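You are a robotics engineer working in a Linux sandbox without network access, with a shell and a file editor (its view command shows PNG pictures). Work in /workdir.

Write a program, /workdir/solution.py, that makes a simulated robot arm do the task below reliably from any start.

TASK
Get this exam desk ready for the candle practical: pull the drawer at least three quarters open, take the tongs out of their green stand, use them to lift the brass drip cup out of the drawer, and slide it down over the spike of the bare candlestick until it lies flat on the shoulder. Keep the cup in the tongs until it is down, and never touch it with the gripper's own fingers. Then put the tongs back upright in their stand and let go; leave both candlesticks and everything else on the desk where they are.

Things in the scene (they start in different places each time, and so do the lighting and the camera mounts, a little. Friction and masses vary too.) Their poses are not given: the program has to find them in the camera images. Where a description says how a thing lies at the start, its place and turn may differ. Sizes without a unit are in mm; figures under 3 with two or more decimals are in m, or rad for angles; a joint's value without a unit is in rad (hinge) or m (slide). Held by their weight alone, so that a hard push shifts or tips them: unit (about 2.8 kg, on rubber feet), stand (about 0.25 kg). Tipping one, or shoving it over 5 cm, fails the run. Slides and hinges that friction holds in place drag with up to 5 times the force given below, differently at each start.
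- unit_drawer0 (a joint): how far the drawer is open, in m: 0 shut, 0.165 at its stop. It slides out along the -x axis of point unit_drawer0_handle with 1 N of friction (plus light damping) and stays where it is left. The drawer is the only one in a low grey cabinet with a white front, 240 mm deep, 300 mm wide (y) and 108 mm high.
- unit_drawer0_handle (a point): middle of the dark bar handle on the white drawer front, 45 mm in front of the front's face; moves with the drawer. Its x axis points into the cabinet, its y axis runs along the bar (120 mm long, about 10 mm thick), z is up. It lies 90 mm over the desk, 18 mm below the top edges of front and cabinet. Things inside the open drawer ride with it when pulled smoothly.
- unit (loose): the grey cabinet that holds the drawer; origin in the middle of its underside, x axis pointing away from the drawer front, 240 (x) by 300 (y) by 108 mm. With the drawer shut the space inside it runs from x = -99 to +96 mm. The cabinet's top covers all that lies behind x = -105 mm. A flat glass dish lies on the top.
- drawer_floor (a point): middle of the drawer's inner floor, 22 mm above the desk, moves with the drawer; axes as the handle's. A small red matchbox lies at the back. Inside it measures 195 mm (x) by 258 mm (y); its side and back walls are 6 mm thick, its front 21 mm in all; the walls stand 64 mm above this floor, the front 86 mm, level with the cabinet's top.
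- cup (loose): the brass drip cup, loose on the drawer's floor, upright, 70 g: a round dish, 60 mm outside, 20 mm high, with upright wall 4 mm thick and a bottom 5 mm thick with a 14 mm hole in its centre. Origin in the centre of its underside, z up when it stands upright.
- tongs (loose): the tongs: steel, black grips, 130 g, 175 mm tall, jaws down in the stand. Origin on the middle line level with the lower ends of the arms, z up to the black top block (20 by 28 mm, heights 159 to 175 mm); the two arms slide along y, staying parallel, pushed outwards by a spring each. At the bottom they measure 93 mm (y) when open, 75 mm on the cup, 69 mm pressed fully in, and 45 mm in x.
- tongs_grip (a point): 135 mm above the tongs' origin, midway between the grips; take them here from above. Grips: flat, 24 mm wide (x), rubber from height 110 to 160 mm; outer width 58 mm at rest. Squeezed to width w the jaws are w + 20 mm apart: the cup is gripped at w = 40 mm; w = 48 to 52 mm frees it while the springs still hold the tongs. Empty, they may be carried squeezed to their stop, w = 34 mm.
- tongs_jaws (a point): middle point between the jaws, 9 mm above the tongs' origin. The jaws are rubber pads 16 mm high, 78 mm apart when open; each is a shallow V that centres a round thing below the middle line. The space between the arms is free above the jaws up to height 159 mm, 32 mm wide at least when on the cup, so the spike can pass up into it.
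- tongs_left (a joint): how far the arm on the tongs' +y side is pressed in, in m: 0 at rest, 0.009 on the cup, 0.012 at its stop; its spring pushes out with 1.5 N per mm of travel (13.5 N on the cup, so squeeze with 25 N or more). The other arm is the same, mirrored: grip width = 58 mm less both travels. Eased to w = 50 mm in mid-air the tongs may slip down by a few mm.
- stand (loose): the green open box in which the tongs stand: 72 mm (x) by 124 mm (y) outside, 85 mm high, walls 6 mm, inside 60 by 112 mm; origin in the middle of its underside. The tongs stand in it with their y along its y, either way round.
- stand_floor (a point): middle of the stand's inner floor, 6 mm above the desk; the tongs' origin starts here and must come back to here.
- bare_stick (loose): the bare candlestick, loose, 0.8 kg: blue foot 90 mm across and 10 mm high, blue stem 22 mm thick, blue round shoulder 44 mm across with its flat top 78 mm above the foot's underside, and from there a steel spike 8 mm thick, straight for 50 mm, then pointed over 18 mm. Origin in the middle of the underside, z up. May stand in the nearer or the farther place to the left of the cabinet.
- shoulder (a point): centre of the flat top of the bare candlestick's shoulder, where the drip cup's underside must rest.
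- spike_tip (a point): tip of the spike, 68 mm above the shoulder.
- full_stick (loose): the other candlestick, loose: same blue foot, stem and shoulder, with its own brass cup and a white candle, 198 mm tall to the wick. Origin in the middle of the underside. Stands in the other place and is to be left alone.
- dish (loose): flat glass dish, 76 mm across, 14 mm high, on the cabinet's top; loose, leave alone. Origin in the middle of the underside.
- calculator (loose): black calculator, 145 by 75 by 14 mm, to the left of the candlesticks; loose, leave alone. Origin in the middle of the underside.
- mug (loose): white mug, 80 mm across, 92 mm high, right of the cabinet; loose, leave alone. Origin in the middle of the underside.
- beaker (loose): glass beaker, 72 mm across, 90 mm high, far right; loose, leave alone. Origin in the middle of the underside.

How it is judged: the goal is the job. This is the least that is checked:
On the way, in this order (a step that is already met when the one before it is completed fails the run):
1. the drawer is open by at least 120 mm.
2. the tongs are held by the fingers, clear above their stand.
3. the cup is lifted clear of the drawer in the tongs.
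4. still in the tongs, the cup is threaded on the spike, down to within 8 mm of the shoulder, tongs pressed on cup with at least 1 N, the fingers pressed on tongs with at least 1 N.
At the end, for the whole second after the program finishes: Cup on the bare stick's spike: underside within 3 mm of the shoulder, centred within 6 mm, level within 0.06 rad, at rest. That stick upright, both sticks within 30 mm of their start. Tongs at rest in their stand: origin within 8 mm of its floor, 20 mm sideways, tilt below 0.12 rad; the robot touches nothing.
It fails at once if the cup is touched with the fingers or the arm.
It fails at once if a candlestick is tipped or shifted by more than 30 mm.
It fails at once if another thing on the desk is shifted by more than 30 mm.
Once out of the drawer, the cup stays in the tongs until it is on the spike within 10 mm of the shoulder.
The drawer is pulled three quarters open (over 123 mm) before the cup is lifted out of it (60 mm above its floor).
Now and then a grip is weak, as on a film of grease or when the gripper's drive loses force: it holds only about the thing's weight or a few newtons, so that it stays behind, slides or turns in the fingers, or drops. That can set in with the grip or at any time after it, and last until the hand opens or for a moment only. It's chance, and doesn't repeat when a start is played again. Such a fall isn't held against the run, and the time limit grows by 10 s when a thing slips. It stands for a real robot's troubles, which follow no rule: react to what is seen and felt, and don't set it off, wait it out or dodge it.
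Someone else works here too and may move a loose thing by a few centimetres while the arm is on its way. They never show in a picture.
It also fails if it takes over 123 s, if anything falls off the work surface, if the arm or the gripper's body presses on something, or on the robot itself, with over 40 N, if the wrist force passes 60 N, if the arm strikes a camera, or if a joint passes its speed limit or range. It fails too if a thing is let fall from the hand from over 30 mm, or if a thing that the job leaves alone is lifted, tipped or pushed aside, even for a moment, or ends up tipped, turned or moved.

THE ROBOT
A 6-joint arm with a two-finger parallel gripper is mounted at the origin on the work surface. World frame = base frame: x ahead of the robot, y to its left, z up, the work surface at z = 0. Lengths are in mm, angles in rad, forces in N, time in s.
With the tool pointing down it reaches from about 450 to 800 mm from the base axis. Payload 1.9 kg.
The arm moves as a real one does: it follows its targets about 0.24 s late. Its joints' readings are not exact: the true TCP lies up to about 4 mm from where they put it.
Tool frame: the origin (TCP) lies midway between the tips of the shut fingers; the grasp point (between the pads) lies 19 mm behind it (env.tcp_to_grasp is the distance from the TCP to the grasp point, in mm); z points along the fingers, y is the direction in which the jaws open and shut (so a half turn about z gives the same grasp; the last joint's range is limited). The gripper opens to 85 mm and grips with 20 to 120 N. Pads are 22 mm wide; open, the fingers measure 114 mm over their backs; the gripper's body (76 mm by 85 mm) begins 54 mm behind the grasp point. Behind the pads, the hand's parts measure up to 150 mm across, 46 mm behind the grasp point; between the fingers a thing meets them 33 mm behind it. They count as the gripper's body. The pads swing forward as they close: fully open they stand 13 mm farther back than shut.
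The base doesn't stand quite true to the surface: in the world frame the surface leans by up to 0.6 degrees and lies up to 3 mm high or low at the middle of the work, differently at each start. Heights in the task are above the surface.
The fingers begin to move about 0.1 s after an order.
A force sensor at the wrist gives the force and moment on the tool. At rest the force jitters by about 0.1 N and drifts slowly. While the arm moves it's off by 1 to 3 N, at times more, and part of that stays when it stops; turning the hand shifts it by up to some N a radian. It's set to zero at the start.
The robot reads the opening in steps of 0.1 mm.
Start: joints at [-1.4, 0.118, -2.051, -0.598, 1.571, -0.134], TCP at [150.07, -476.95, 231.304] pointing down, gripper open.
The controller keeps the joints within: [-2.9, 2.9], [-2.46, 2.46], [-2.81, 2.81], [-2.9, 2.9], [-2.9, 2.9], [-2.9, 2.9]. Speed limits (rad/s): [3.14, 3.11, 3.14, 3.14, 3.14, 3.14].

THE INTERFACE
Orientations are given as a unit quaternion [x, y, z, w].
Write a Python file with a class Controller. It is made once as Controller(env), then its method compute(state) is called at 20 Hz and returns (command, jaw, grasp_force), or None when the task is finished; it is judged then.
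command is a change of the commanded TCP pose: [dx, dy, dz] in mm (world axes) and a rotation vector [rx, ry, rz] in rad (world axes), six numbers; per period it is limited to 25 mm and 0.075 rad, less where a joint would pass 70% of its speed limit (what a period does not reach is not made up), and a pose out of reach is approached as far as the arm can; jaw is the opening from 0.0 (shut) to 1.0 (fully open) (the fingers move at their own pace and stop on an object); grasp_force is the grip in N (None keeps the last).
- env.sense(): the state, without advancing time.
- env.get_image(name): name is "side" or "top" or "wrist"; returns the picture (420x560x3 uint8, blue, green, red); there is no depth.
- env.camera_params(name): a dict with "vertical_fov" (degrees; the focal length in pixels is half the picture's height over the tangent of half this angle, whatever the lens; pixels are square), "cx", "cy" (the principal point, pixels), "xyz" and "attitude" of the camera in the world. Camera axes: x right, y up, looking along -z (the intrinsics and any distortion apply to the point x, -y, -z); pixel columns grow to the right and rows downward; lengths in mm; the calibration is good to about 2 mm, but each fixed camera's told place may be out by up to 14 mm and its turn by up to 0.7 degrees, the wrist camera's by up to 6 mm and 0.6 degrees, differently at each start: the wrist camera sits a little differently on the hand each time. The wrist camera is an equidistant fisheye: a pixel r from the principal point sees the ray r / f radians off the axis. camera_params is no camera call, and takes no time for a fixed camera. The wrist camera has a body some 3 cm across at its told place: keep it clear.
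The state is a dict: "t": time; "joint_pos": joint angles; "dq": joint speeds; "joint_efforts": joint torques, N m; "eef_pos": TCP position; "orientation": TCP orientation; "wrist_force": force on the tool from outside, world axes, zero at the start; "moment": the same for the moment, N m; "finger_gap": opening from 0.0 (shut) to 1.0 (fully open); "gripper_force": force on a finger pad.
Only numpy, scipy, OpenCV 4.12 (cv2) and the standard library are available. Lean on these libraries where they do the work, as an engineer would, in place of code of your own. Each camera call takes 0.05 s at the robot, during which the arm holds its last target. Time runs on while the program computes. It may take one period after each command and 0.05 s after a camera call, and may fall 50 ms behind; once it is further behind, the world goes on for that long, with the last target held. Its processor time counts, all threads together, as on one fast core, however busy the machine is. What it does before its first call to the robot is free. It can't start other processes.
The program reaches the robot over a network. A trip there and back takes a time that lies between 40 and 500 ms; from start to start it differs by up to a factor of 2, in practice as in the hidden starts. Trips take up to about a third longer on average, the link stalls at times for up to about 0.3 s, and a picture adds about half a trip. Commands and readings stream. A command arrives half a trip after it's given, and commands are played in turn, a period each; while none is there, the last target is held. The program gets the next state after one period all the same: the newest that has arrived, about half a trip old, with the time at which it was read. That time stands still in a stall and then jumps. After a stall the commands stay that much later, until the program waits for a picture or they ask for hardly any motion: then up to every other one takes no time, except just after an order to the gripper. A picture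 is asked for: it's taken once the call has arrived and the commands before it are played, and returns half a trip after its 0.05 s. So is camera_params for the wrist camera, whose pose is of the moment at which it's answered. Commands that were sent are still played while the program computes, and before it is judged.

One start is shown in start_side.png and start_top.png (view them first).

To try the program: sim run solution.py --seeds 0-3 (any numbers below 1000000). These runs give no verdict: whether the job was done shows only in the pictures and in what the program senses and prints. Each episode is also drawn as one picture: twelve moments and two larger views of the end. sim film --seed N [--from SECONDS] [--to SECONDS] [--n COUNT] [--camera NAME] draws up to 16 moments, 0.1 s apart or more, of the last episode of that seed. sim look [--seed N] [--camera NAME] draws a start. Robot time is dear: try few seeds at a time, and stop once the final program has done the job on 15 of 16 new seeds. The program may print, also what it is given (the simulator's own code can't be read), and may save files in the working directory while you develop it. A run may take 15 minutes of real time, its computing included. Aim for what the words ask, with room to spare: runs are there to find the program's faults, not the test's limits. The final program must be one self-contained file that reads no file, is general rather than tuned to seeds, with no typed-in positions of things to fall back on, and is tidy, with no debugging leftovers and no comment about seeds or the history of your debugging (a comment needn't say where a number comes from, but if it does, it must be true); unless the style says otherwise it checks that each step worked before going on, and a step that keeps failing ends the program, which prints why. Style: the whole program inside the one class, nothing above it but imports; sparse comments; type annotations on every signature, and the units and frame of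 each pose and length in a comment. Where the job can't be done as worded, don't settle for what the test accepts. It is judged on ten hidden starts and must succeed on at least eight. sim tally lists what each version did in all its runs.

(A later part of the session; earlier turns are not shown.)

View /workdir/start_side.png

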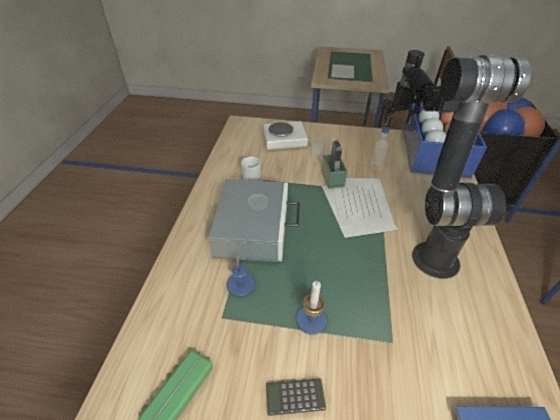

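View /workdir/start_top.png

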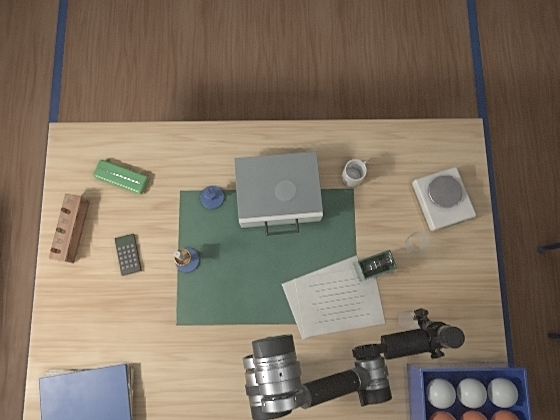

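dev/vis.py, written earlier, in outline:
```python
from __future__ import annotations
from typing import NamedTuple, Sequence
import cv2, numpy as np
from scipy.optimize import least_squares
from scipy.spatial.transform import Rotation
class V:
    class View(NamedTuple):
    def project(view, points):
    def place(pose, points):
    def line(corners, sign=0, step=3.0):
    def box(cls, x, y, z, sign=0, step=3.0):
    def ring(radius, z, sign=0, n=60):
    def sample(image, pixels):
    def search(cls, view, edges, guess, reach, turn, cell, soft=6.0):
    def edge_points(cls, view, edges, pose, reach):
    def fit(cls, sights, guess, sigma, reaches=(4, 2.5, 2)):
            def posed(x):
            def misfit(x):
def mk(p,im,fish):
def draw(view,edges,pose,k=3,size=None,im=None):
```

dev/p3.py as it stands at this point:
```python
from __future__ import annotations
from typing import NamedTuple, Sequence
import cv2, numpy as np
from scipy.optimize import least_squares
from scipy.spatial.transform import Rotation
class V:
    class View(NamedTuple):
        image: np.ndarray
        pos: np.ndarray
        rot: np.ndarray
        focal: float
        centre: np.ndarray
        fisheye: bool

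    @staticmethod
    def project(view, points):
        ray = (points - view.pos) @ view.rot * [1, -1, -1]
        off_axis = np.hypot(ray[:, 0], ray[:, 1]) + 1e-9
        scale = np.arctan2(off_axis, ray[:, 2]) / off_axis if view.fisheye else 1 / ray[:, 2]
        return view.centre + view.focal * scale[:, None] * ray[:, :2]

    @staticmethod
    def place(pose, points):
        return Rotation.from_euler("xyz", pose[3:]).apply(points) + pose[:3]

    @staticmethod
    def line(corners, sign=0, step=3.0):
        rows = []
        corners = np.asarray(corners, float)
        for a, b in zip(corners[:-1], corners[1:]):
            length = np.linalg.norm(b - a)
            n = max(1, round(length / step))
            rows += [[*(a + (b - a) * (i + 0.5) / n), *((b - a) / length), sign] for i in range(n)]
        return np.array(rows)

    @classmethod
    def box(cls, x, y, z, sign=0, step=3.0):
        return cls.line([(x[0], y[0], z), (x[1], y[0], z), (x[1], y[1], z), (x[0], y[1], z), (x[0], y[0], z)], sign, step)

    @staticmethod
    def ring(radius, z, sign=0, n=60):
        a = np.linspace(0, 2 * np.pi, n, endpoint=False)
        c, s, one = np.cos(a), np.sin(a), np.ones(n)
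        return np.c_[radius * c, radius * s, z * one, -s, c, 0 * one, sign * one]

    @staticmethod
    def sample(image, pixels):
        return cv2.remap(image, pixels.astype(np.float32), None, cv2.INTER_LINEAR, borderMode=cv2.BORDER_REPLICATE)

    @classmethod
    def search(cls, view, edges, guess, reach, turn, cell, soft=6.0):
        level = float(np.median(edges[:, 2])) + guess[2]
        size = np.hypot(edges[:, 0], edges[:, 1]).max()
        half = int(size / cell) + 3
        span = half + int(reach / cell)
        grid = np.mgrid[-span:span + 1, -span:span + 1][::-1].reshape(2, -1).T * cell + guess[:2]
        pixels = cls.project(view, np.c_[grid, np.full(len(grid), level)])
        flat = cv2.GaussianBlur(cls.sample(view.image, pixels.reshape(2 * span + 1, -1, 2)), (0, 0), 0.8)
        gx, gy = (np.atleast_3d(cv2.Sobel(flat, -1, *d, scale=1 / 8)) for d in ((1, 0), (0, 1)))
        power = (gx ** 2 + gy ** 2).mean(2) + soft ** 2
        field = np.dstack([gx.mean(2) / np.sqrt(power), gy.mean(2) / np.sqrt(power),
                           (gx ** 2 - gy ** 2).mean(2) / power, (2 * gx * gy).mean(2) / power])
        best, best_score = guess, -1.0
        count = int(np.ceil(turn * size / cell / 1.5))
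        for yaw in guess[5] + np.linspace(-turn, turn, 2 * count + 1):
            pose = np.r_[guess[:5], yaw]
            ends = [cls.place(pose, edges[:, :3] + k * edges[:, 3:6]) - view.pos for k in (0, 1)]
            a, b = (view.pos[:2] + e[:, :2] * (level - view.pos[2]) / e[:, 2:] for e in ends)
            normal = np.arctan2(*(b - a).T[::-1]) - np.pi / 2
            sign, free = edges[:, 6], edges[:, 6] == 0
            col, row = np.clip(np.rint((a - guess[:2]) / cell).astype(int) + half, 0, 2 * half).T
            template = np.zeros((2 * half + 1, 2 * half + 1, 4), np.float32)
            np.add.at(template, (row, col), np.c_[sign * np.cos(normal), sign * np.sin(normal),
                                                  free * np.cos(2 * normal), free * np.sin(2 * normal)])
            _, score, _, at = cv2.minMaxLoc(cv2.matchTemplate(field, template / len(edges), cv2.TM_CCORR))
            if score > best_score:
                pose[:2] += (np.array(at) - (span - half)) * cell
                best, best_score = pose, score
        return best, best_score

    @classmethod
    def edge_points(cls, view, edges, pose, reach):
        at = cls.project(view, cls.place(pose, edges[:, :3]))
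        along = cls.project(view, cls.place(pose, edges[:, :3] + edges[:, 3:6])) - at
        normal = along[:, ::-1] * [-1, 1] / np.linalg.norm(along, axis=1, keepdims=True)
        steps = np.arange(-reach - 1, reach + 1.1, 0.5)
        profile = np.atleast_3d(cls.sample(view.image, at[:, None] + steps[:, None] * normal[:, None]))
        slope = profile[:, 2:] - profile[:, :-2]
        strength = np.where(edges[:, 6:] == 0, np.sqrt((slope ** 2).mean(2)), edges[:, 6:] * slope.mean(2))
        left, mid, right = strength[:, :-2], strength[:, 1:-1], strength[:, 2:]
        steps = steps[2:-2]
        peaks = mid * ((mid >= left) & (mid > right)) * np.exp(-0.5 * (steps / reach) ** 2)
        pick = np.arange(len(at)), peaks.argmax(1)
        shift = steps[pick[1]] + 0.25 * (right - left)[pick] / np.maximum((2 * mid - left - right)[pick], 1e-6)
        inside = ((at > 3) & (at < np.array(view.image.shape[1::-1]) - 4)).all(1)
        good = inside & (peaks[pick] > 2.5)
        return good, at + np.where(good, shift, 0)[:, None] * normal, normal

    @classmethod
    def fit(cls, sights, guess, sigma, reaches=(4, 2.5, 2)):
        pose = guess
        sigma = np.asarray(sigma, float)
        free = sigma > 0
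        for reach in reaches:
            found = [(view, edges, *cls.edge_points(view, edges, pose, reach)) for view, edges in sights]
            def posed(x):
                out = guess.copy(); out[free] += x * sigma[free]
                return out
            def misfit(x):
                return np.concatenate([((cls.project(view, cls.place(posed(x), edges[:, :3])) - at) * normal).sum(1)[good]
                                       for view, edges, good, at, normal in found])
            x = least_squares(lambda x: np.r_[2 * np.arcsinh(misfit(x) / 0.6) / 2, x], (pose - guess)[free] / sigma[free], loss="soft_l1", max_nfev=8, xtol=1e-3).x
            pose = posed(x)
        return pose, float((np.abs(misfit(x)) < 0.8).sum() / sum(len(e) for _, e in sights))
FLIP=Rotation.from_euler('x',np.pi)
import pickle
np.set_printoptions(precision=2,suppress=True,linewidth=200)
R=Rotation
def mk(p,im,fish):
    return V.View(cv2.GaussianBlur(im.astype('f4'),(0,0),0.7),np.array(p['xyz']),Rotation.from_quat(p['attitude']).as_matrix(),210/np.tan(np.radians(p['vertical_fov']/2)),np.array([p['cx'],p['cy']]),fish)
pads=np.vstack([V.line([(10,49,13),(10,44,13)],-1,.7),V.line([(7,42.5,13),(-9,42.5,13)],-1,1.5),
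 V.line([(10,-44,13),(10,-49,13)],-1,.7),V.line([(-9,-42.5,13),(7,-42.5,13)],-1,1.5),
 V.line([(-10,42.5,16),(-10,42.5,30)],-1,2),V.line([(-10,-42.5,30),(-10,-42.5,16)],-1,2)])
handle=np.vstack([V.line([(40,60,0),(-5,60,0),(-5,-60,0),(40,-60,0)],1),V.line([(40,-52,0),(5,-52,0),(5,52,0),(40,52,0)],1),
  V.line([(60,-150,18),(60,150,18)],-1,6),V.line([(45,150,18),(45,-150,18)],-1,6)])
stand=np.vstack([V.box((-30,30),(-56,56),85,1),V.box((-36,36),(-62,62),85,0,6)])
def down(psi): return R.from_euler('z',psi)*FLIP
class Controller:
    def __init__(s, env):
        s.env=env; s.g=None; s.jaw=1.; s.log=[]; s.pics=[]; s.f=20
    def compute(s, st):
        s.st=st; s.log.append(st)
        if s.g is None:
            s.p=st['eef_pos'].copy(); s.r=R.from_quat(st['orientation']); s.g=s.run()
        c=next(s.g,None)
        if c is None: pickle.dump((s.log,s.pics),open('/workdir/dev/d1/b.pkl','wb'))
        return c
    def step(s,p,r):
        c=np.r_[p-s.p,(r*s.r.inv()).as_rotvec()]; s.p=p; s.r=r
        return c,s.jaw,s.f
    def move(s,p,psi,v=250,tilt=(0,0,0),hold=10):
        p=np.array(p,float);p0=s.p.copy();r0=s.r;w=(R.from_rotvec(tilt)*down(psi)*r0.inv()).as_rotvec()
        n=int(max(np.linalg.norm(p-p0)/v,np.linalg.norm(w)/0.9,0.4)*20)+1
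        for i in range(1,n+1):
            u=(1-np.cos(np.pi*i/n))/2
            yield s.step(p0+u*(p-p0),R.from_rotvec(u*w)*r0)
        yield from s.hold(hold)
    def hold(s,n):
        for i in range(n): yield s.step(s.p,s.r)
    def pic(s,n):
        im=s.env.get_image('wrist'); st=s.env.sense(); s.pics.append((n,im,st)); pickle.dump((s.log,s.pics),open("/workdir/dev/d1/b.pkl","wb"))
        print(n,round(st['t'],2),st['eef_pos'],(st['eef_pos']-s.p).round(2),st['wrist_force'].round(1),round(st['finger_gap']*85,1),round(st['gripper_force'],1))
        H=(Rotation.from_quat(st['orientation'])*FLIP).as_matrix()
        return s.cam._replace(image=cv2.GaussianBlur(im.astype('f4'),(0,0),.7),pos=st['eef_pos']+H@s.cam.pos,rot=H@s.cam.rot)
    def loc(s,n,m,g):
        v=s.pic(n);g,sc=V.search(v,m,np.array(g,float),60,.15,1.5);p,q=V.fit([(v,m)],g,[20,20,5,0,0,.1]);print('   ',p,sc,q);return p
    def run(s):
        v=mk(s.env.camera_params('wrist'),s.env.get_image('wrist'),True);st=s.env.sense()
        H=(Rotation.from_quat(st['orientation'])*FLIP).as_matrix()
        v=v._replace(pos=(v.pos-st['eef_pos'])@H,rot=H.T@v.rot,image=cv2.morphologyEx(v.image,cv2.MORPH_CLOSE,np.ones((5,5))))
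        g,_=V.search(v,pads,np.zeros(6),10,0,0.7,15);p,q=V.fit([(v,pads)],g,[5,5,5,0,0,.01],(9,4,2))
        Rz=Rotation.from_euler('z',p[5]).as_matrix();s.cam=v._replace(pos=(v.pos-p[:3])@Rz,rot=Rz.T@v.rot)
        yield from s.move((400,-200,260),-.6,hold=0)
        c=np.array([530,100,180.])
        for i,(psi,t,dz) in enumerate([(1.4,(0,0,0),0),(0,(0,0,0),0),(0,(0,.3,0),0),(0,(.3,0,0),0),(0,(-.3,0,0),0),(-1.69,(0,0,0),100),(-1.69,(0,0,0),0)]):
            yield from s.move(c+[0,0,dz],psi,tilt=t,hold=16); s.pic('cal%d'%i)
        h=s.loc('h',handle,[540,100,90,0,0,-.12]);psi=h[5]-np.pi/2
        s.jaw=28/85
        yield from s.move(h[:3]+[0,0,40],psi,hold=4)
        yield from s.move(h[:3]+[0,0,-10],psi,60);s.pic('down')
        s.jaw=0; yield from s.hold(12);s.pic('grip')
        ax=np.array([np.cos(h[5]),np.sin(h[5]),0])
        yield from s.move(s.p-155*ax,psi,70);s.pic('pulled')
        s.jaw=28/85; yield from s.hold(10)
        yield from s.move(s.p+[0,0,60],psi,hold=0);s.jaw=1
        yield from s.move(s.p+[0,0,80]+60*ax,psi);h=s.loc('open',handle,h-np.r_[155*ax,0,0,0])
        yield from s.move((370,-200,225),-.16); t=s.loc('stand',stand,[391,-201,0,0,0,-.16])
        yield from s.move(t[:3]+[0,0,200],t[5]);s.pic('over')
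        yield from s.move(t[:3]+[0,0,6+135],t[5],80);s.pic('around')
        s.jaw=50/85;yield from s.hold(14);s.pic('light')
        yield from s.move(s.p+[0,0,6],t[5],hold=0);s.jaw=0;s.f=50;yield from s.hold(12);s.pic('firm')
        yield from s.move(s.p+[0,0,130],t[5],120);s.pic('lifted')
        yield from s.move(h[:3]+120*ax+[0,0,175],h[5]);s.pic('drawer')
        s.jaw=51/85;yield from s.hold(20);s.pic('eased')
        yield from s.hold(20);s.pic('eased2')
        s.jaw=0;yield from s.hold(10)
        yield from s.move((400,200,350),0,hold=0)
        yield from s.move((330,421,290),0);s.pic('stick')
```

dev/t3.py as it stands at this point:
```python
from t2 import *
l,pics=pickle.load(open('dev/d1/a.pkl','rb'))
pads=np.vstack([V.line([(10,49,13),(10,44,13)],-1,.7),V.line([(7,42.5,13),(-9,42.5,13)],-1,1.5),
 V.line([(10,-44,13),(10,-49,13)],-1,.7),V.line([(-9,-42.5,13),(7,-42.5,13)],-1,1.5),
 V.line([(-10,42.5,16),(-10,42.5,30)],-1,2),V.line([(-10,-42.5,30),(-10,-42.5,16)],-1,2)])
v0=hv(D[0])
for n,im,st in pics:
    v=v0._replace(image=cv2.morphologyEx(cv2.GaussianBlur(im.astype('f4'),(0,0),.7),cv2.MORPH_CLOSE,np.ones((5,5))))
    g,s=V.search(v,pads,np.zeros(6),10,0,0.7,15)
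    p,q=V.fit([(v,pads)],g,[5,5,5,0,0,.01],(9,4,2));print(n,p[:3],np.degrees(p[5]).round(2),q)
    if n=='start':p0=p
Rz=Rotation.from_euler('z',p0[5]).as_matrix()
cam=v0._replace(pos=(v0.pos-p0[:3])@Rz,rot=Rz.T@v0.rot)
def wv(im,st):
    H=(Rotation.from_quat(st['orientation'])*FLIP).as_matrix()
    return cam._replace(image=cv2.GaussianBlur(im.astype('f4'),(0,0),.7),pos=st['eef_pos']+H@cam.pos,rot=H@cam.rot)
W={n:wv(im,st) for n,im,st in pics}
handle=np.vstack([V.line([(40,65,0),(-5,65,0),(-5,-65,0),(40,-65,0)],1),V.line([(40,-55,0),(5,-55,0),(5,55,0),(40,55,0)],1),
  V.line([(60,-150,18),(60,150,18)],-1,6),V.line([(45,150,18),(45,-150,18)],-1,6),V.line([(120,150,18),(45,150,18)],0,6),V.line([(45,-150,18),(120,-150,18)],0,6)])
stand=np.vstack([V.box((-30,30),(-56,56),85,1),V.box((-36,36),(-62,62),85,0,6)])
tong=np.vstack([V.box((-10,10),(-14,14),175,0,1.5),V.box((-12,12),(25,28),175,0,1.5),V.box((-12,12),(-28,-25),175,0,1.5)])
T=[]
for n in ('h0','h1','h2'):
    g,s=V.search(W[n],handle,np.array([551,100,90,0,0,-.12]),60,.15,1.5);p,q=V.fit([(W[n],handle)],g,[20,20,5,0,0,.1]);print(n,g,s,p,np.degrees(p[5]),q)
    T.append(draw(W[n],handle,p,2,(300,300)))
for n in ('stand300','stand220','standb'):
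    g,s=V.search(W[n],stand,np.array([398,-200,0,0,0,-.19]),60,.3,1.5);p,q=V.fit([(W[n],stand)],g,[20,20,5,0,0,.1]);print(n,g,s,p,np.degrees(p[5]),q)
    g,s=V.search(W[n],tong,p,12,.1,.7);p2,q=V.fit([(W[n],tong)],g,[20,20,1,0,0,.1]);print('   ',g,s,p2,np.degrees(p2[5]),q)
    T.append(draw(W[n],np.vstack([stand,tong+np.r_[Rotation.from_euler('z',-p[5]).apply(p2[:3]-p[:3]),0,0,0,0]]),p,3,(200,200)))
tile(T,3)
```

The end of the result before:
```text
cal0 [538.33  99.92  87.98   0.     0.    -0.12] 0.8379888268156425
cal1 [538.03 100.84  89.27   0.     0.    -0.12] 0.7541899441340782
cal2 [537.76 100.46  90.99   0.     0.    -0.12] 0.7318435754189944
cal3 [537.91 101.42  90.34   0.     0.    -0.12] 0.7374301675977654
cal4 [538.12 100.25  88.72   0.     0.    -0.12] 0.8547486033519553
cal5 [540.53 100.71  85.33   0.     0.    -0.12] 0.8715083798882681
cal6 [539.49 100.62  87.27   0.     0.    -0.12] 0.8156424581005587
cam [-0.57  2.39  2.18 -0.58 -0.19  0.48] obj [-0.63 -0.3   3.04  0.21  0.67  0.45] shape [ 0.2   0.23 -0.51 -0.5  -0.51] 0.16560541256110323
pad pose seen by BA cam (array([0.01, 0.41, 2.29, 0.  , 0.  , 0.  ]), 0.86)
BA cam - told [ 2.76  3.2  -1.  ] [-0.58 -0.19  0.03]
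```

```bash
cd /workdir; python3 - <<'E'
s=open('dev/p3.py').read()
s=s.replace("handle=np.vstack","pads[:,2]+=1.8\ncupm=np.vstack([V.ring(30,20),V.ring(26,20),V.ring(7,5,0,20)])\nhandle=np.vstack",1)
a=s.index("        c=np.array([530");b=s.index("        h=s.loc('h'")
s=s[:a]+"        yield from s.move((530,100,180),-1.69)\n"+s[b:]
s=s.replace("b.pkl","c.pkl").replace("60,0),(-5,60,0),(-5,-60,0),(40,-60,0)","60,0),(-5,60,0),(-5,-60,0),(40,-60,0)").replace("52","50")
s=s[:s.index("        s.jaw=50/85")]+'''        yield from s.jaws(62,10);yield from s.jaws(50,1);s.pic('light')
        yield from s.move(s.p+[0,0,6],t[5],hold=0);s.f=28;yield from s.jaws(37,1);s.pic('firm')
        yield from s.move(s.p+[0,0,130],t[5],120);s.pic('lifted')
        yield from s.move(np.r_[cup[:2],s.p[2]],h[5]);s.pic('drawer')
        yield from s.move(cup[:3]+[0,0,135+30],h[5],120);s.pic('hover')
        yield from s.jaws(50,1);s.pic('eased')
        yield from s.hold(20);s.pic('eased2')
        yield from s.move(cup[:3]+[0,0,135+8],h[5],40);s.pic('low')
        f0=s.st['wrist_force'][2]
        for i in range(70):
            yield s.step(s.p-[0,0,.25],s.r)
            print(s.st['t'],s.p[2].round(2),s.st['eef_pos'][2].round(2),s.st['wrist_force'])
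            if s.st['wrist_force'][2]-f0>2.5: break
        zc=s.st['eef_pos'][2];print('contact',zc,cup[2]+135)
        yield from s.move(np.r_[s.p[:2],zc+3.5],h[5]);s.pic('touched')
        yield from s.jaws(36,1);s.pic('squeezed')
        yield from s.move(np.r_[s.p[:2],330],h[5],120);s.pic('cup')
        yield from s.move((400,280,350),0,hold=0)
        yield from s.move((310,421,310),0);s.pic('stick1')
        yield from s.move((365,360,310),0);s.pic('stick2')
        yield from s.move((365,421,305),0);s.pic('stick3')
    def jaws(s,w,rate):
        while abs(s.jaw*85-w)>1e-6:
            s.jaw+=np.clip(w-s.jaw*85,-rate,rate)/85; yield s.step(s.p,s.r)
        yield from s.hold(8)
'''
s=s.replace("        yield from s.move((370,-200,225)","""        v=s.pic('cupview');g,sc=V.search(v,cupm,np.r_[h[:3]+140*ax-[0,0,68],0,0,0],110,0,1.2);cup,q=V.fit([(v,cupm)],g,[10,10,1,0,0,0]);print('cup',cup,sc,q)
        yield from s.move((370,-200,225)""")
open('dev/p4.py','w').write(s)
E
sim run dev/p4.py --seeds 0; cat > dev/show.py <<'E'
import pickle,cv2,numpy as np,sys
from vis import tile
l,p=pickle.load(open(sys.argv[1],'rb'))
tile([cv2.resize(x[1][70:350,160:440],None,fx=2,fy=2,interpolation=cv2.INTER_CUBIC) for x in p if x[0] in sys.argv[2:]],3)
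E
python3 dev/show.py dev/d1/c.pkl firm lifted drawer hover eased2 squeezed cup stick1 stick3
```

View /workdir/dev/a.png

```text
seed 0: ran (49.79 s, 0.59 s of it while the program computed)
  peaks (forces smoothed over 0.04 s; joint_speed as a share of its limit): {'wrist_N': 15.17, 'joint_speed': 0.64}
  printed:
    h 4.43 [529.61  99.24 180.56] [-0.39 -0.76  0.56] [ 0.3 -0.1 -0.1] 85.0 0.0
        [540.13 100.72  89.56   0.     0.    -0.12] 0.7743339538574219 0.6740088105726872
    down 7.1 [540.28 100.4   80.42] [ 0.15 -0.32  0.86] [0.4 0.2 0.1] 28.0 0.0
    grip 8.22 [539.87 100.67  80.  ] [-0.26 -0.05  0.44] [-3.5 -1.9  5.8] 8.9 22.4
    pulled 11.48 [387.03 118.17  79.22] [ 0.71 -1.81 -0.34] [ 2.5 -9.2  7.6] 8.9 22.7
    open 13.87 [445.2  112.57 219.22] [-0.66  0.04 -0.34] [ 0.3 -0.2  0.1] 85.0 0.0
        [389.86 117.19  93.77   0.     0.    -0.12] 0.8278930187225342 0.8898678414096917
    cupview 14.51 [445.88 112.32 220.05] [ 0.02 -0.2   0.49] [0.4 0.2 0.1] 85.0 0.0
    cup [530.45 160.36  24.15   0.     0.     0.  ] 0.7679033279418945 0.9
    stand 17.23 [ 370.04 -199.94  225.61] [0.04 0.06 0.61] [-1.2 -0.6  0. ] 85.0 0.0
        [ 391.48 -201.71    0.02    0.      0.     -0.16] 0.7248265743255615 0.8
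    over 18.66 [ 391.81 -202.21  201.32] [ 0.33 -0.5   1.31] [-1.2 -0.5 -0.3] 85.0 0.0
    around 20.37 [ 391.63 -201.98  141.86] [ 0.15 -0.28  0.84] [-1.4 -0.5  0.3] 85.0 0.0
    light 22.46 [ 392.28 -202.43  142.44] [ 0.81 -0.73  1.42] [-1.5  0.5 14.2] 50.2 6.9
    firm 24.56 [ 391.55 -201.92  147.54] [ 0.07 -0.21  0.52] [-1.6 -1.3 -1.7] 37.3 15.0
    lifted 26.66 [ 391.5  -201.89  277.28] [ 0.02 -0.18  0.26] [-0.9 -0.7 -1.6] 37.3 15.4
    drawer 29.22 [530.22 159.2  277.8 ] [-0.24 -1.16  0.78] [-1.8 -0.7 -1.6] 37.3 14.8
    hover 30.92 [530.62 160.09 190.09] [ 0.16 -0.26  0.93] [-0.9 -0.7 -1. ] 37.3 14.6
    eased 32.58 [530.5  160.08 189.68] [ 0.05 -0.28  0.53] [-1.3 -0.5 -1.1] 50.0 5.7
    eased2 34.04 [530.63 160.1  189.8 ] [ 0.17 -0.26  0.65] [-1.2 -0.6 -1. ] 50.0 5.7
    low 35.59 [530.55 160.09 167.91] [ 0.1  -0.27  0.75] [-1.5 -0.7 -1.2] 50.0 5.7
    35.6417 166.9 167.85 [-1.08 -0.64 -1.08]
    35.7083 166.65 167.8 [-1.47 -0.68 -1.38]
    35.75 166.4 167.78 [-1.44 -0.61 -1.43]
    35.7833 166.15 167.76 [-1.4  -0.72 -1.19]
    35.8333 165.9 167.74 [-1.43 -0.4  -1.26]
    35.8917 165.65 167.72 [-1.33 -0.44 -1.17]
    35.9417 165.4 167.71 [-1.53 -0.78 -1.29]
    35.9917 165.15 167.69 [-1.55 -0.56 -1.1 ]
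    36.0417 164.9 167.62 [-1.48 -0.46 -1.04]
    36.1083 164.65 167.44 [-1.52 -0.54 -1.12]
    36.1583 164.4 167.25 [-1.64 -0.46 -1.18]
    36.2083 164.15 167.03 [-1.48 -0.96 -1.24]
    36.2583 163.9 166.8 [-1.73 -0.46 -1.46]
    36.3083 163.65 166.56 [-1.32 -0.72 -1.04]
    36.35 163.4 166.36 [-1.62 -0.95 -1.16]
    36.3917 163.15 166.16 [-1.32 -0.52 -1.25]
    36.4417 162.9 165.92 [-1.44 -0.47 -1.3 ]
    36.475 162.65 165.77 [-1.06 -0.44 -1.21]
    36.525 162.4 165.53 [-1.14 -0.57 -1.23]
    36.6 162.15 165.18 [-1.19 -0.21 -1.25]
    36.65 161.9 164.94 [-1.46 -0.55 -1.44]
    36.7 161.65 164.69 [-1.49 -0.48 -1.03]
    36.7417 161.4 164.48 [-1.62 -0.28 -1.29]
    36.75 161.15 164.45 [-1.64 -0.55 -1.22]
    36.8 160.9 164.19 [-1.41 -0.36 -1.11]
    36.8583 160.65 163.91 [-1.64 -0.62 -0.96]
    36.9083 160.4 163.66 [-1.02 -0.43 -1.36]
    36.975 160.15 163.33 [-1.33 -0.22 -0.94]
    37.025 159.9 163.08 [-1.06 -0.32 -1.18]
    37.075 159.65 162.83 [-1.38 -0.63 -1.03]
    37.125 159.4 162.58 [-1.43 -0.52 -1.06]
    37.2083 159.15 162.16 [-1.06 -0.73 -1.27]
    37.2417 158.9 162.01 [-1.62 -0.55 -1.26]
    37.2917 158.65 161.79 [-1.37 -0.54 -1.06]
    37.3417 158.4 161.6 [-1.24 -0.4  -0.94]
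    37.3833 158.15 161.45 [-1.25 -0.71 -0.99]
    37.4333 157.9 161.24 [-1.21 -0.63 -0.95]
    37.5083 157.65 160.89 [-1.28 -0.75 -1.36]
    37.5583 157.4 160.67 [-1.28 -0.64 -0.06]
    37.6083 157.15 160.63 [-1.71 -1.3   0.82]
    37.6417 156.9 160.6 [-1.75 -1.26  1.65]
    contact 160.6042925023698 159.1530481462651
    touched 39.02 [530.26 160.04 164.11] [-0.19 -0.32  0.  ] [-1.1 -0.3 -1.3] 50.0 5.7
    squeezed 40.62 [530.66 160.11 164.83] [ 0.21 -0.25  0.73] [-1.6 -0.2 -1. ] 39.7 28.3
    cup 43.03 [530.45 160.07 330.31] [-0.   -0.29  0.31] [-1.4 -0.4 -1.6] 38.9 31.9
    stick1 45.47 [310.23 420.11 310.62] [ 0.23 -0.89  0.62] [-1.6 -0.8 -2.2] 38.9 31.9
    stick2 46.91 [364.74 360.23 310.54] [-0.26  0.23  0.54] [-1.5 -0.2 -1.8] 38.9 31.9
    stick3 48.31 [365.46 420.61 306.13] [ 0.46 -0.39  1.13] [-1.4 -0.8 -1.9] 38.9 31.9
seed 0 drawn, picture: /workdir/pics/film_17_0.png
1 run
```

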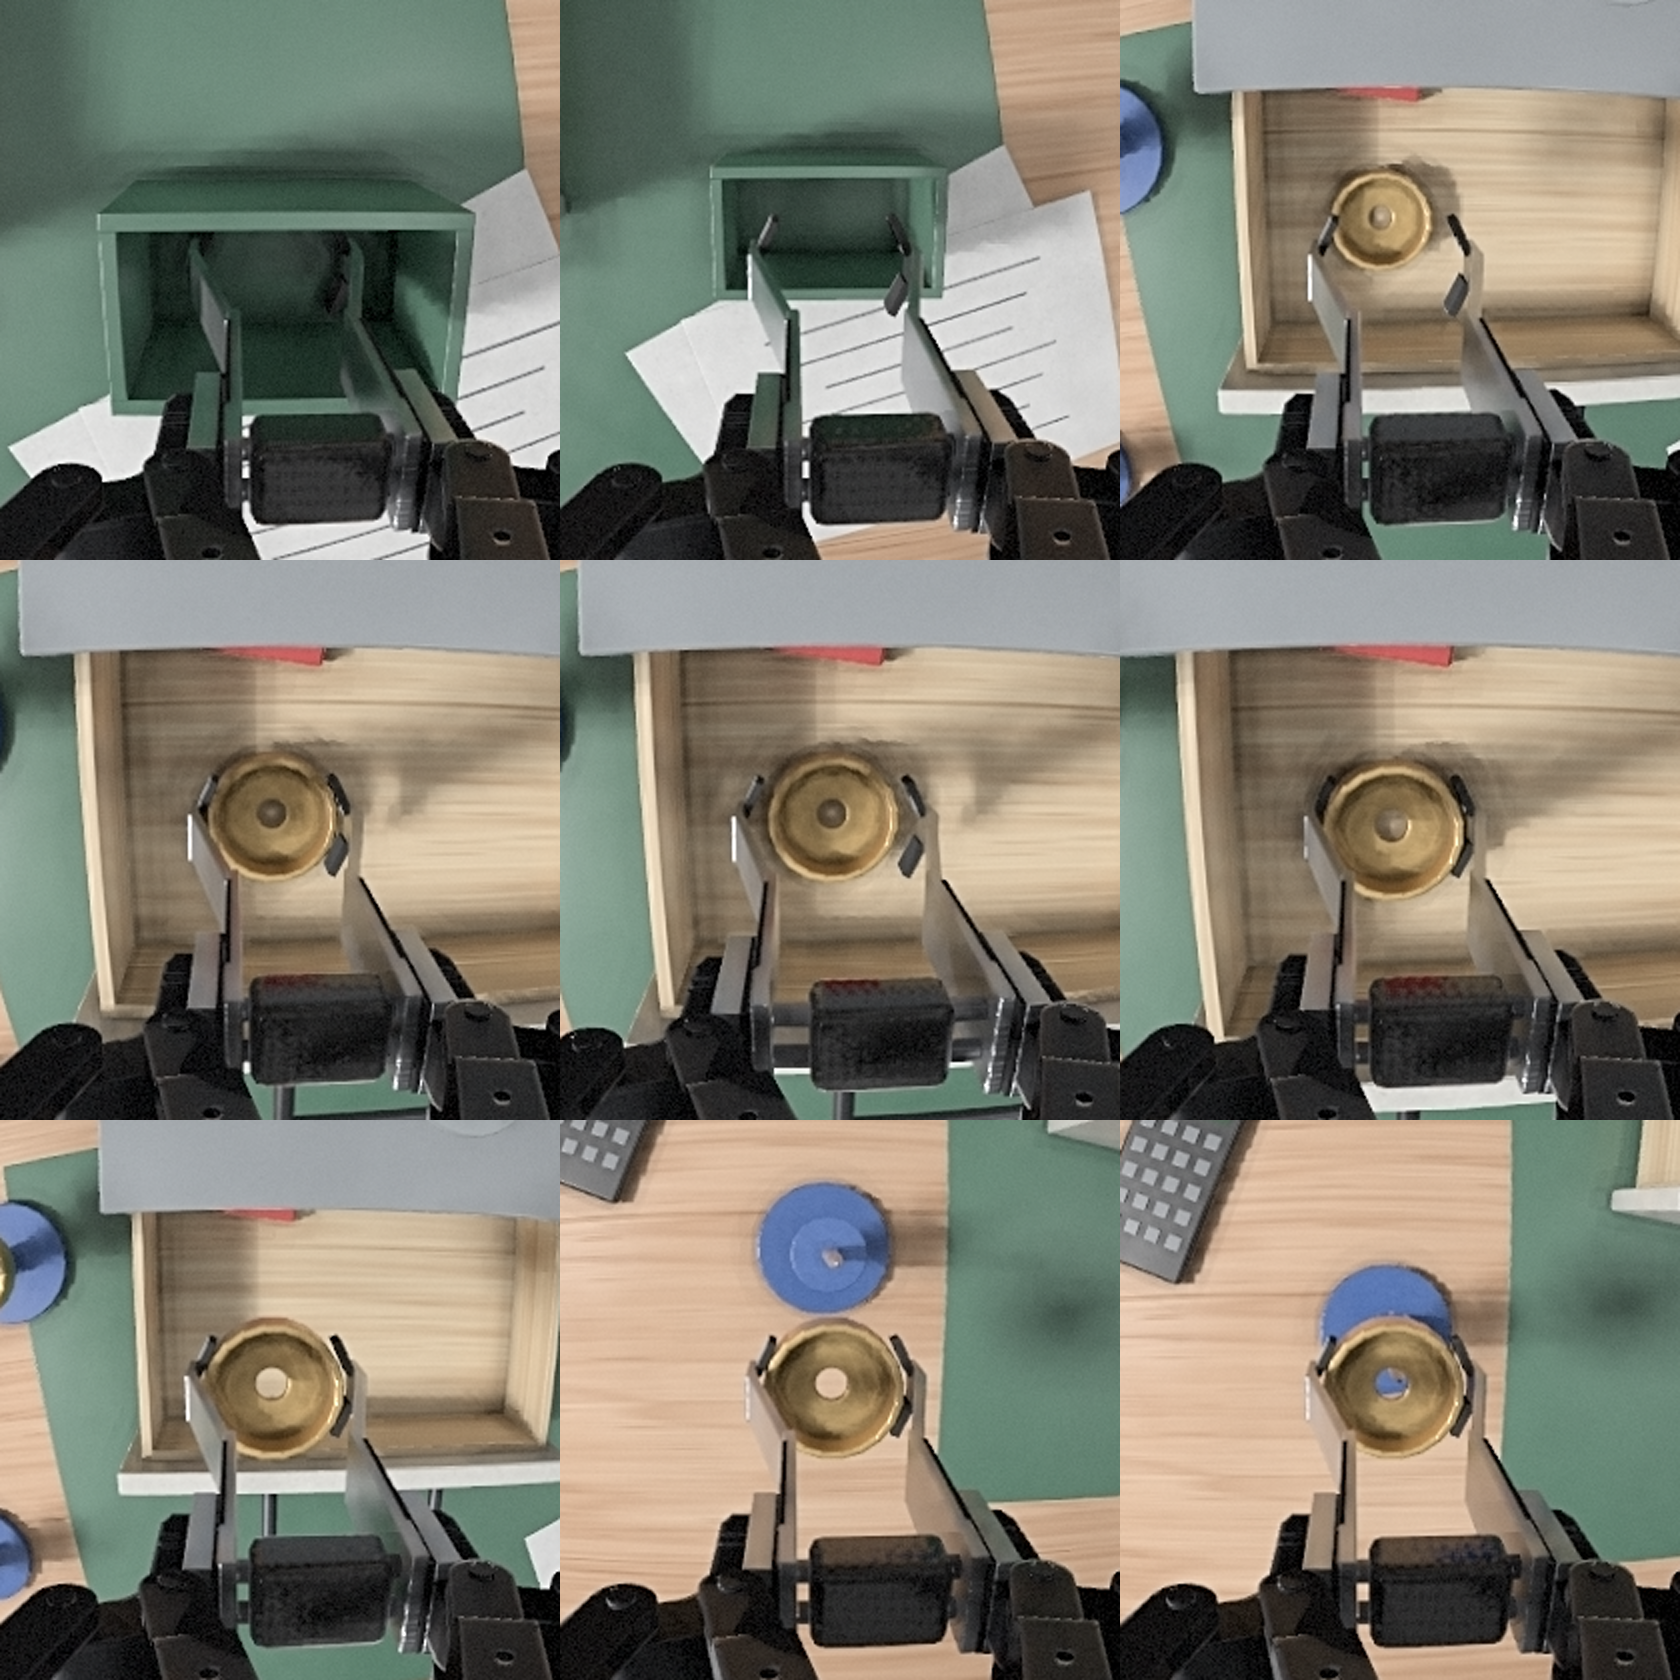

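```bash
cd /workdir; cat > dev/t5.py <<'E'
exec(open('dev/t3.py').read().split("handle=")[0].replace("a.pkl","c.pkl").replace("print(n,p[:3],np.degrees(p[5]).round(2),q)","pass").replace("if n=='start'","if n=='h'").replace("v0=hv","pads[:,2]+=1.8;v0=hv").replace("for n,im,st in pics:\n    v=","for n,im,st in pics[:1]:\n    v="))
HV={n:cam._replace(image=cv2.GaussianBlur(im.astype('f4'),(0,0),.7)) for n,im,st in pics}
IM={n:im for n,im,st in pics}
def back(v,uv,axis,val):
    d=(np.array(uv)-v.centre)/v.focal;r=np.hypot(*d);ray=v.rot@np.r_[np.sin(r)*d[0]/r,-np.sin(r)*d[1]/r,-np.cos(r)]
    return v.pos+ray*(val-v.pos[axis])/ray[axis]
if __name__=='__main__':
    T=[]
    for n in ('drawer','eased2'):
        o=cv2.warpAffine(IM[n],np.array([[6,0,-6*235],[0,6,-6*165]],float),(900,1080),flags=cv2.INTER_CUBIC);T.append((255*(o/255)**.7).astype('u1'))
    tile(T,2);print(cam.pos)
    for s in l:
        if 37.4<s['t']<38.8 or 21<s['t']<22.5: print(round(s['t'],2),s['eef_pos'],s['wrist_force'],round(s['finger_gap']*85,1),round(s['gripper_force'],1))
E
python3 dev/t5.py
```

View /workdir/dev/a.png

```text
[ 73.33  14.31 141.14]
21.03 [ 391.56 -201.93  141.55] [-1.19 -0.36  0.07] 62.0 0.0
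21.08 [ 391.56 -201.93  141.56] [-1.3  -0.53 -0.06] 62.0 0.0
21.13 [ 391.56 -201.93  141.55] [-1.22 -0.38 -0.15] 62.0 0.0
21.18 [ 391.56 -201.93  141.55] [-1.45 -0.42  0.15] 62.0 0.0
21.23 [ 391.56 -201.93  141.55] [-0.97 -0.62 -0.15] 62.0 0.0
21.27 [ 391.56 -201.93  141.55] [-1.19 -0.26  0.14] 62.0 0.0
21.32 [ 391.56 -201.94  141.55] [-1.07 -0.67 -0.17] 61.2 0.1
21.39 [ 391.56 -201.95  141.56] [-1.4  -0.84  0.63] 60.1 0.2
21.44 [ 391.56 -201.94  141.55] [-1.36 -0.45  0.42] 59.1 0.1
21.48 [ 391.56 -201.94  141.55] [-1.43 -0.55  0.44] 58.1 0.2
21.52 [ 391.57 -201.93  141.57] [-1.24  0.28  1.6 ] 57.1 0.9
21.57 [ 391.64 -201.98  141.65] [-0.94  0.21  3.15] 56.4 1.5
21.6 [ 391.71 -202.03  141.73] [-1.03 -0.27  2.9 ] 56.0 1.8
21.65 [ 391.81 -202.1   141.85] [-1.27  0.24  5.26] 55.0 2.8
21.71 [ 391.92 -202.18  141.99] [-1.15 -0.12  7.39] 53.7 3.5
21.76 [ 391.99 -202.23  142.08] [-1.5   0.25  8.98] 53.1 4.6
21.82 [ 392.07 -202.28  142.17] [-1.11  0.11 11.33] 52.2 5.4
21.88 [ 392.18 -202.36  142.3 ] [-1.46 -0.   12.5 ] 51.2 6.1
21.93 [ 392.27 -202.42  142.42] [-1.55  0.54 15.09] 50.2 7.4
37.43 [530.51 160.08 161.24] [-1.21 -0.63 -0.95] 50.0 5.7
37.51 [530.51 160.08 160.89] [-1.28 -0.75 -1.36] 50.0 5.7
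37.56 [530.52 160.08 160.67] [-1.28 -0.64 -0.06] 50.0 5.6
37.61 [530.69 160.1  160.63] [-1.71 -1.3   0.82] 50.0 5.4
37.64 [530.77 160.12 160.6 ] [-1.75 -1.26  1.65] 50.0 5.4
37.65 [530.8  160.12 160.6 ] [-1.84 -1.4   2.3 ] 50.0 5.4
37.7 [530.94 160.14 160.56] [-1.9  -1.78  3.18] 50.0 5.2
37.75 [531.08 160.16 160.53] [-1.76 -2.    4.54] 50.0 5.1
37.8 [531.22 160.18 160.48] [-2.08 -1.83  5.97] 50.0 5.0
37.84 [531.35 160.2  160.45] [-1.99 -2.02  7.32] 50.0 4.9
37.88 [531.48 160.22 160.43] [-2.49 -2.26  7.87] 50.0 4.9
37.93 [531.63 160.24 160.39] [-2.24 -2.49  8.54] 50.0 4.8
38.04 [531.9  160.27 160.23] [-2.01 -2.73  9.49] 50.0 4.5
38.09 [531.97 160.28 160.1 ] [-1.68 -2.92  9.69] 50.0 4.5
38.14 [531.98 160.28 160.02] [-2.01 -2.96  9.48] 50.0 4.5
38.21 [531.98 160.28 160.02] [-1.7  -2.94  9.42] 50.0 4.5
38.24 [531.98 160.28 160.02] [-1.72 -3.19  9.61] 50.0 4.5
38.29 [531.98 160.28 160.02] [-1.62 -2.62  9.42] 50.0 4.5
38.34 [531.94 160.27 160.  ] [-1.38 -3.17 10.08] 50.0 4.5
38.38 [531.56 160.22 159.84] [-1.2  -3.3   9.63] 50.0 4.7
38.43 [530.94 160.14 159.82] [-0.7  -1.97  7.23] 50.0 5.4
38.51 [530.05 160.02 159.91] [-0.51 -0.27  3.35] 50.0 6.1
38.55 [529.61 159.94 159.98] [-0.67 -0.06  2.16] 50.0 5.9
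38.6 [529.11 159.84 160.09] [-1.58 -0.27 -1.21] 50.0 5.7
```

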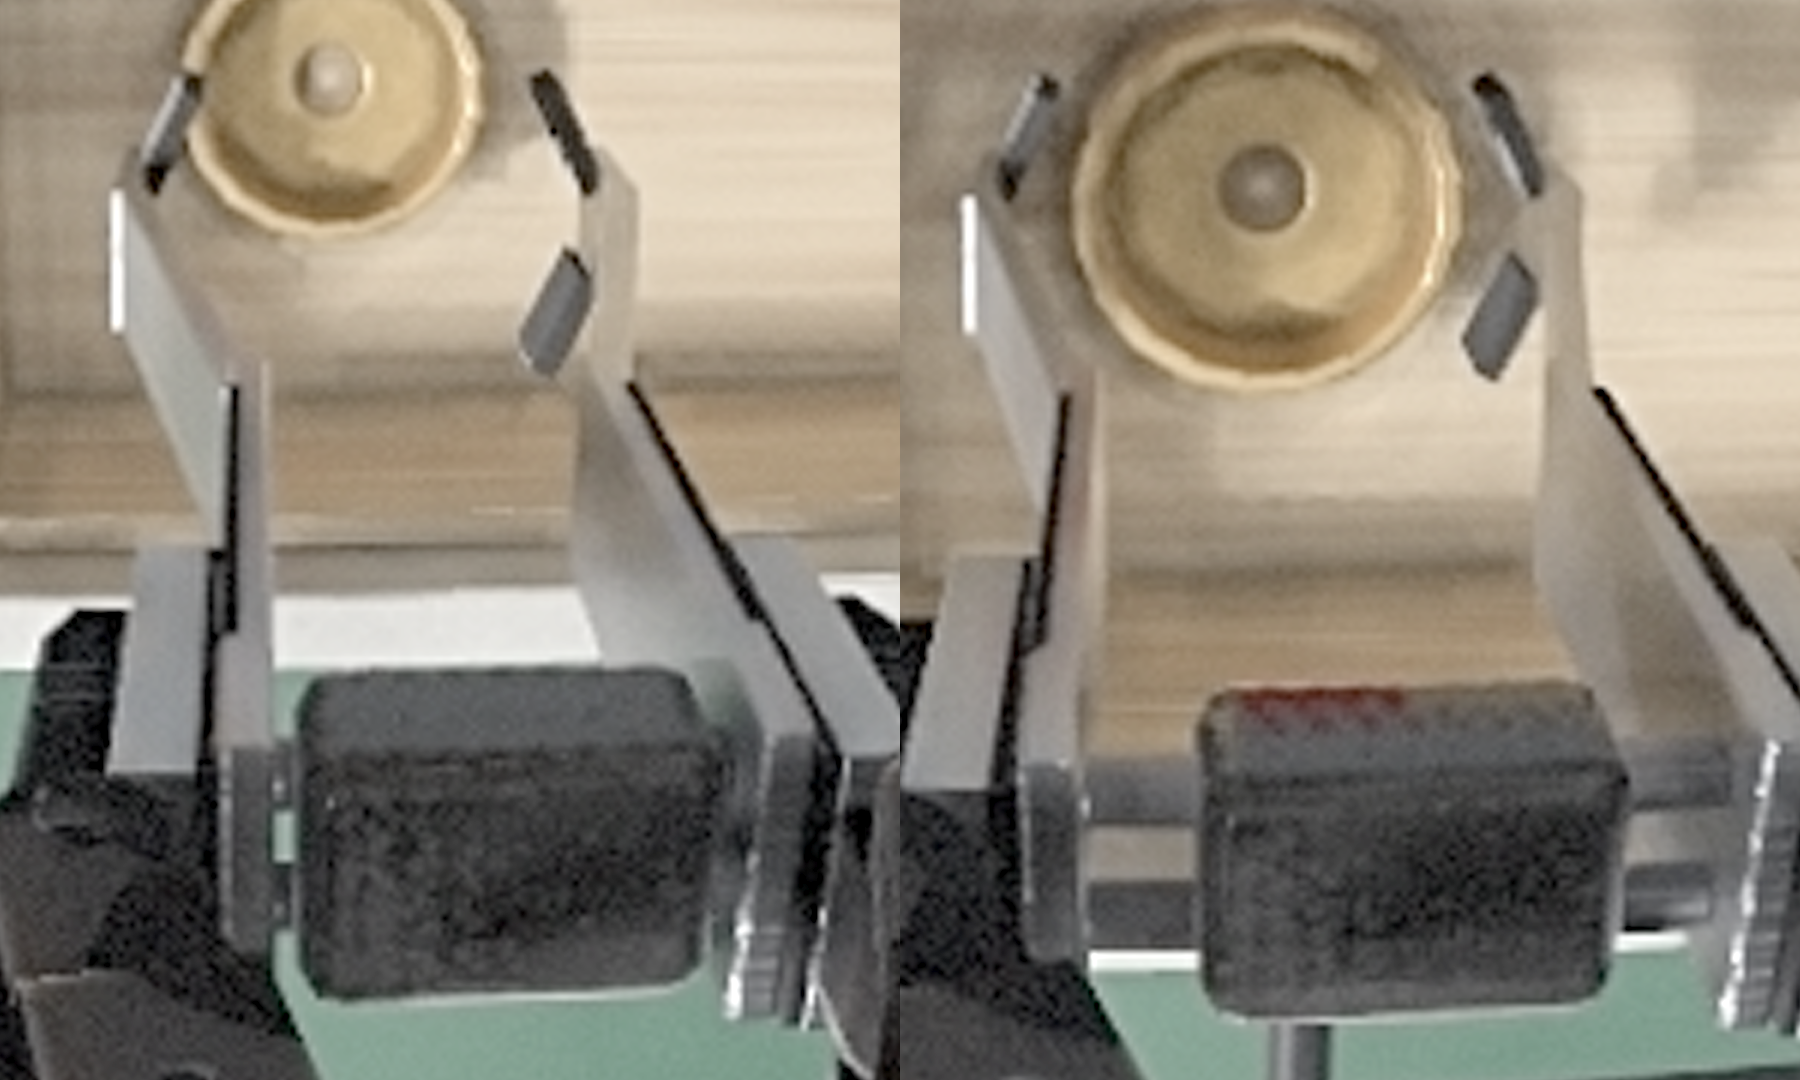

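```bash
cd /workdir; cat > dev/t6.py <<'E'
from t5 import *
z0=-138.3
px=lambda x,y:(235+x/6,165+y/6)
for n,uv,z in [('RF tip in',(530,80),1),('RF tip out',(548,68),1),('RF base in',(586,195),17),('RF base out',(598,178),17),('RR base in',(568,248),1),('RR tip in',(520,335),1),('RR tip top',(545,378),17),('RR out',(592,295),17),('LF tip out',(185,75),1),('LF tip in',(203,80),1),('LF base in',(160,192),17),('LF base out',(143,160),17),
  ('blockF',(500,668),160),('blockR',(500,995),175),('rubL0',(235,385),110),('rubL1',(230,632),160),('rubR0',(630,382),110),('rubR1',(757,618),160),('plateL',(245,742),175)]:
    print(n,back(cam,px(*uv),2,z0+z))
def TM(w):
    h=w/2;rows=[V.line([(9.7,-11,159.5),(9.7,11,159.5)],1,1.5),V.line([(-9.5,11,174.5),(-9.5,-11,174.5)],1,1.5)]
    for s in (1,-1):
        rows+=[V.line([(12,s*h,112),(12,s*h,132)][::-s],1,2),V.line([(12,s*(h-1.2),112),(12,s*(h-1.2),158)][::s],1,3)]
    def pad(a,b,c,d): return V.line([a,b,c,d,a],1,1.5)
    o=h-20
    rows.append(V.line([(7,-30.3-o,12),(22,-26.5-o,1)][::1],1,1.5))
    return np.vstack(rows)
E
python3 dev/t6.py
```

```text
RF tip in [  19.3   -22.49 -137.3 ]
RF tip out [  21.08  -25.12 -137.3 ]
RF base in [   6.01  -28.7  -121.3 ]
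RF base out [   8.46  -30.32 -121.3 ]
RR base in [  -6.26  -28.86 -137.3 ]
RR tip in [ -19.88  -21.99 -137.3 ]
RR tip top [ -21.09  -23.74 -121.3 ]
RR out [  -8.66  -30.09 -121.3 ]
LF tip out [  20.32   27.79 -137.3 ]
LF tip in [  19.55   25.19 -137.3 ]
LF base in [   6.87   30.81 -121.3 ]
LF base out [  11.46   33.06 -121.3 ]
blockF [ 8.97 -0.76 21.7 ]
blockR [-8.14  0.01 36.7 ]
rubL0 [ 12.    18.49 -28.3 ]
rubL1 [12.07 17.88 21.7 ]
rubR0 [ 11.85 -18.32 -28.3 ]
rubR1 [ 12.27 -18.79  21.7 ]
plateL [12.09 16.65 36.7 ]
```

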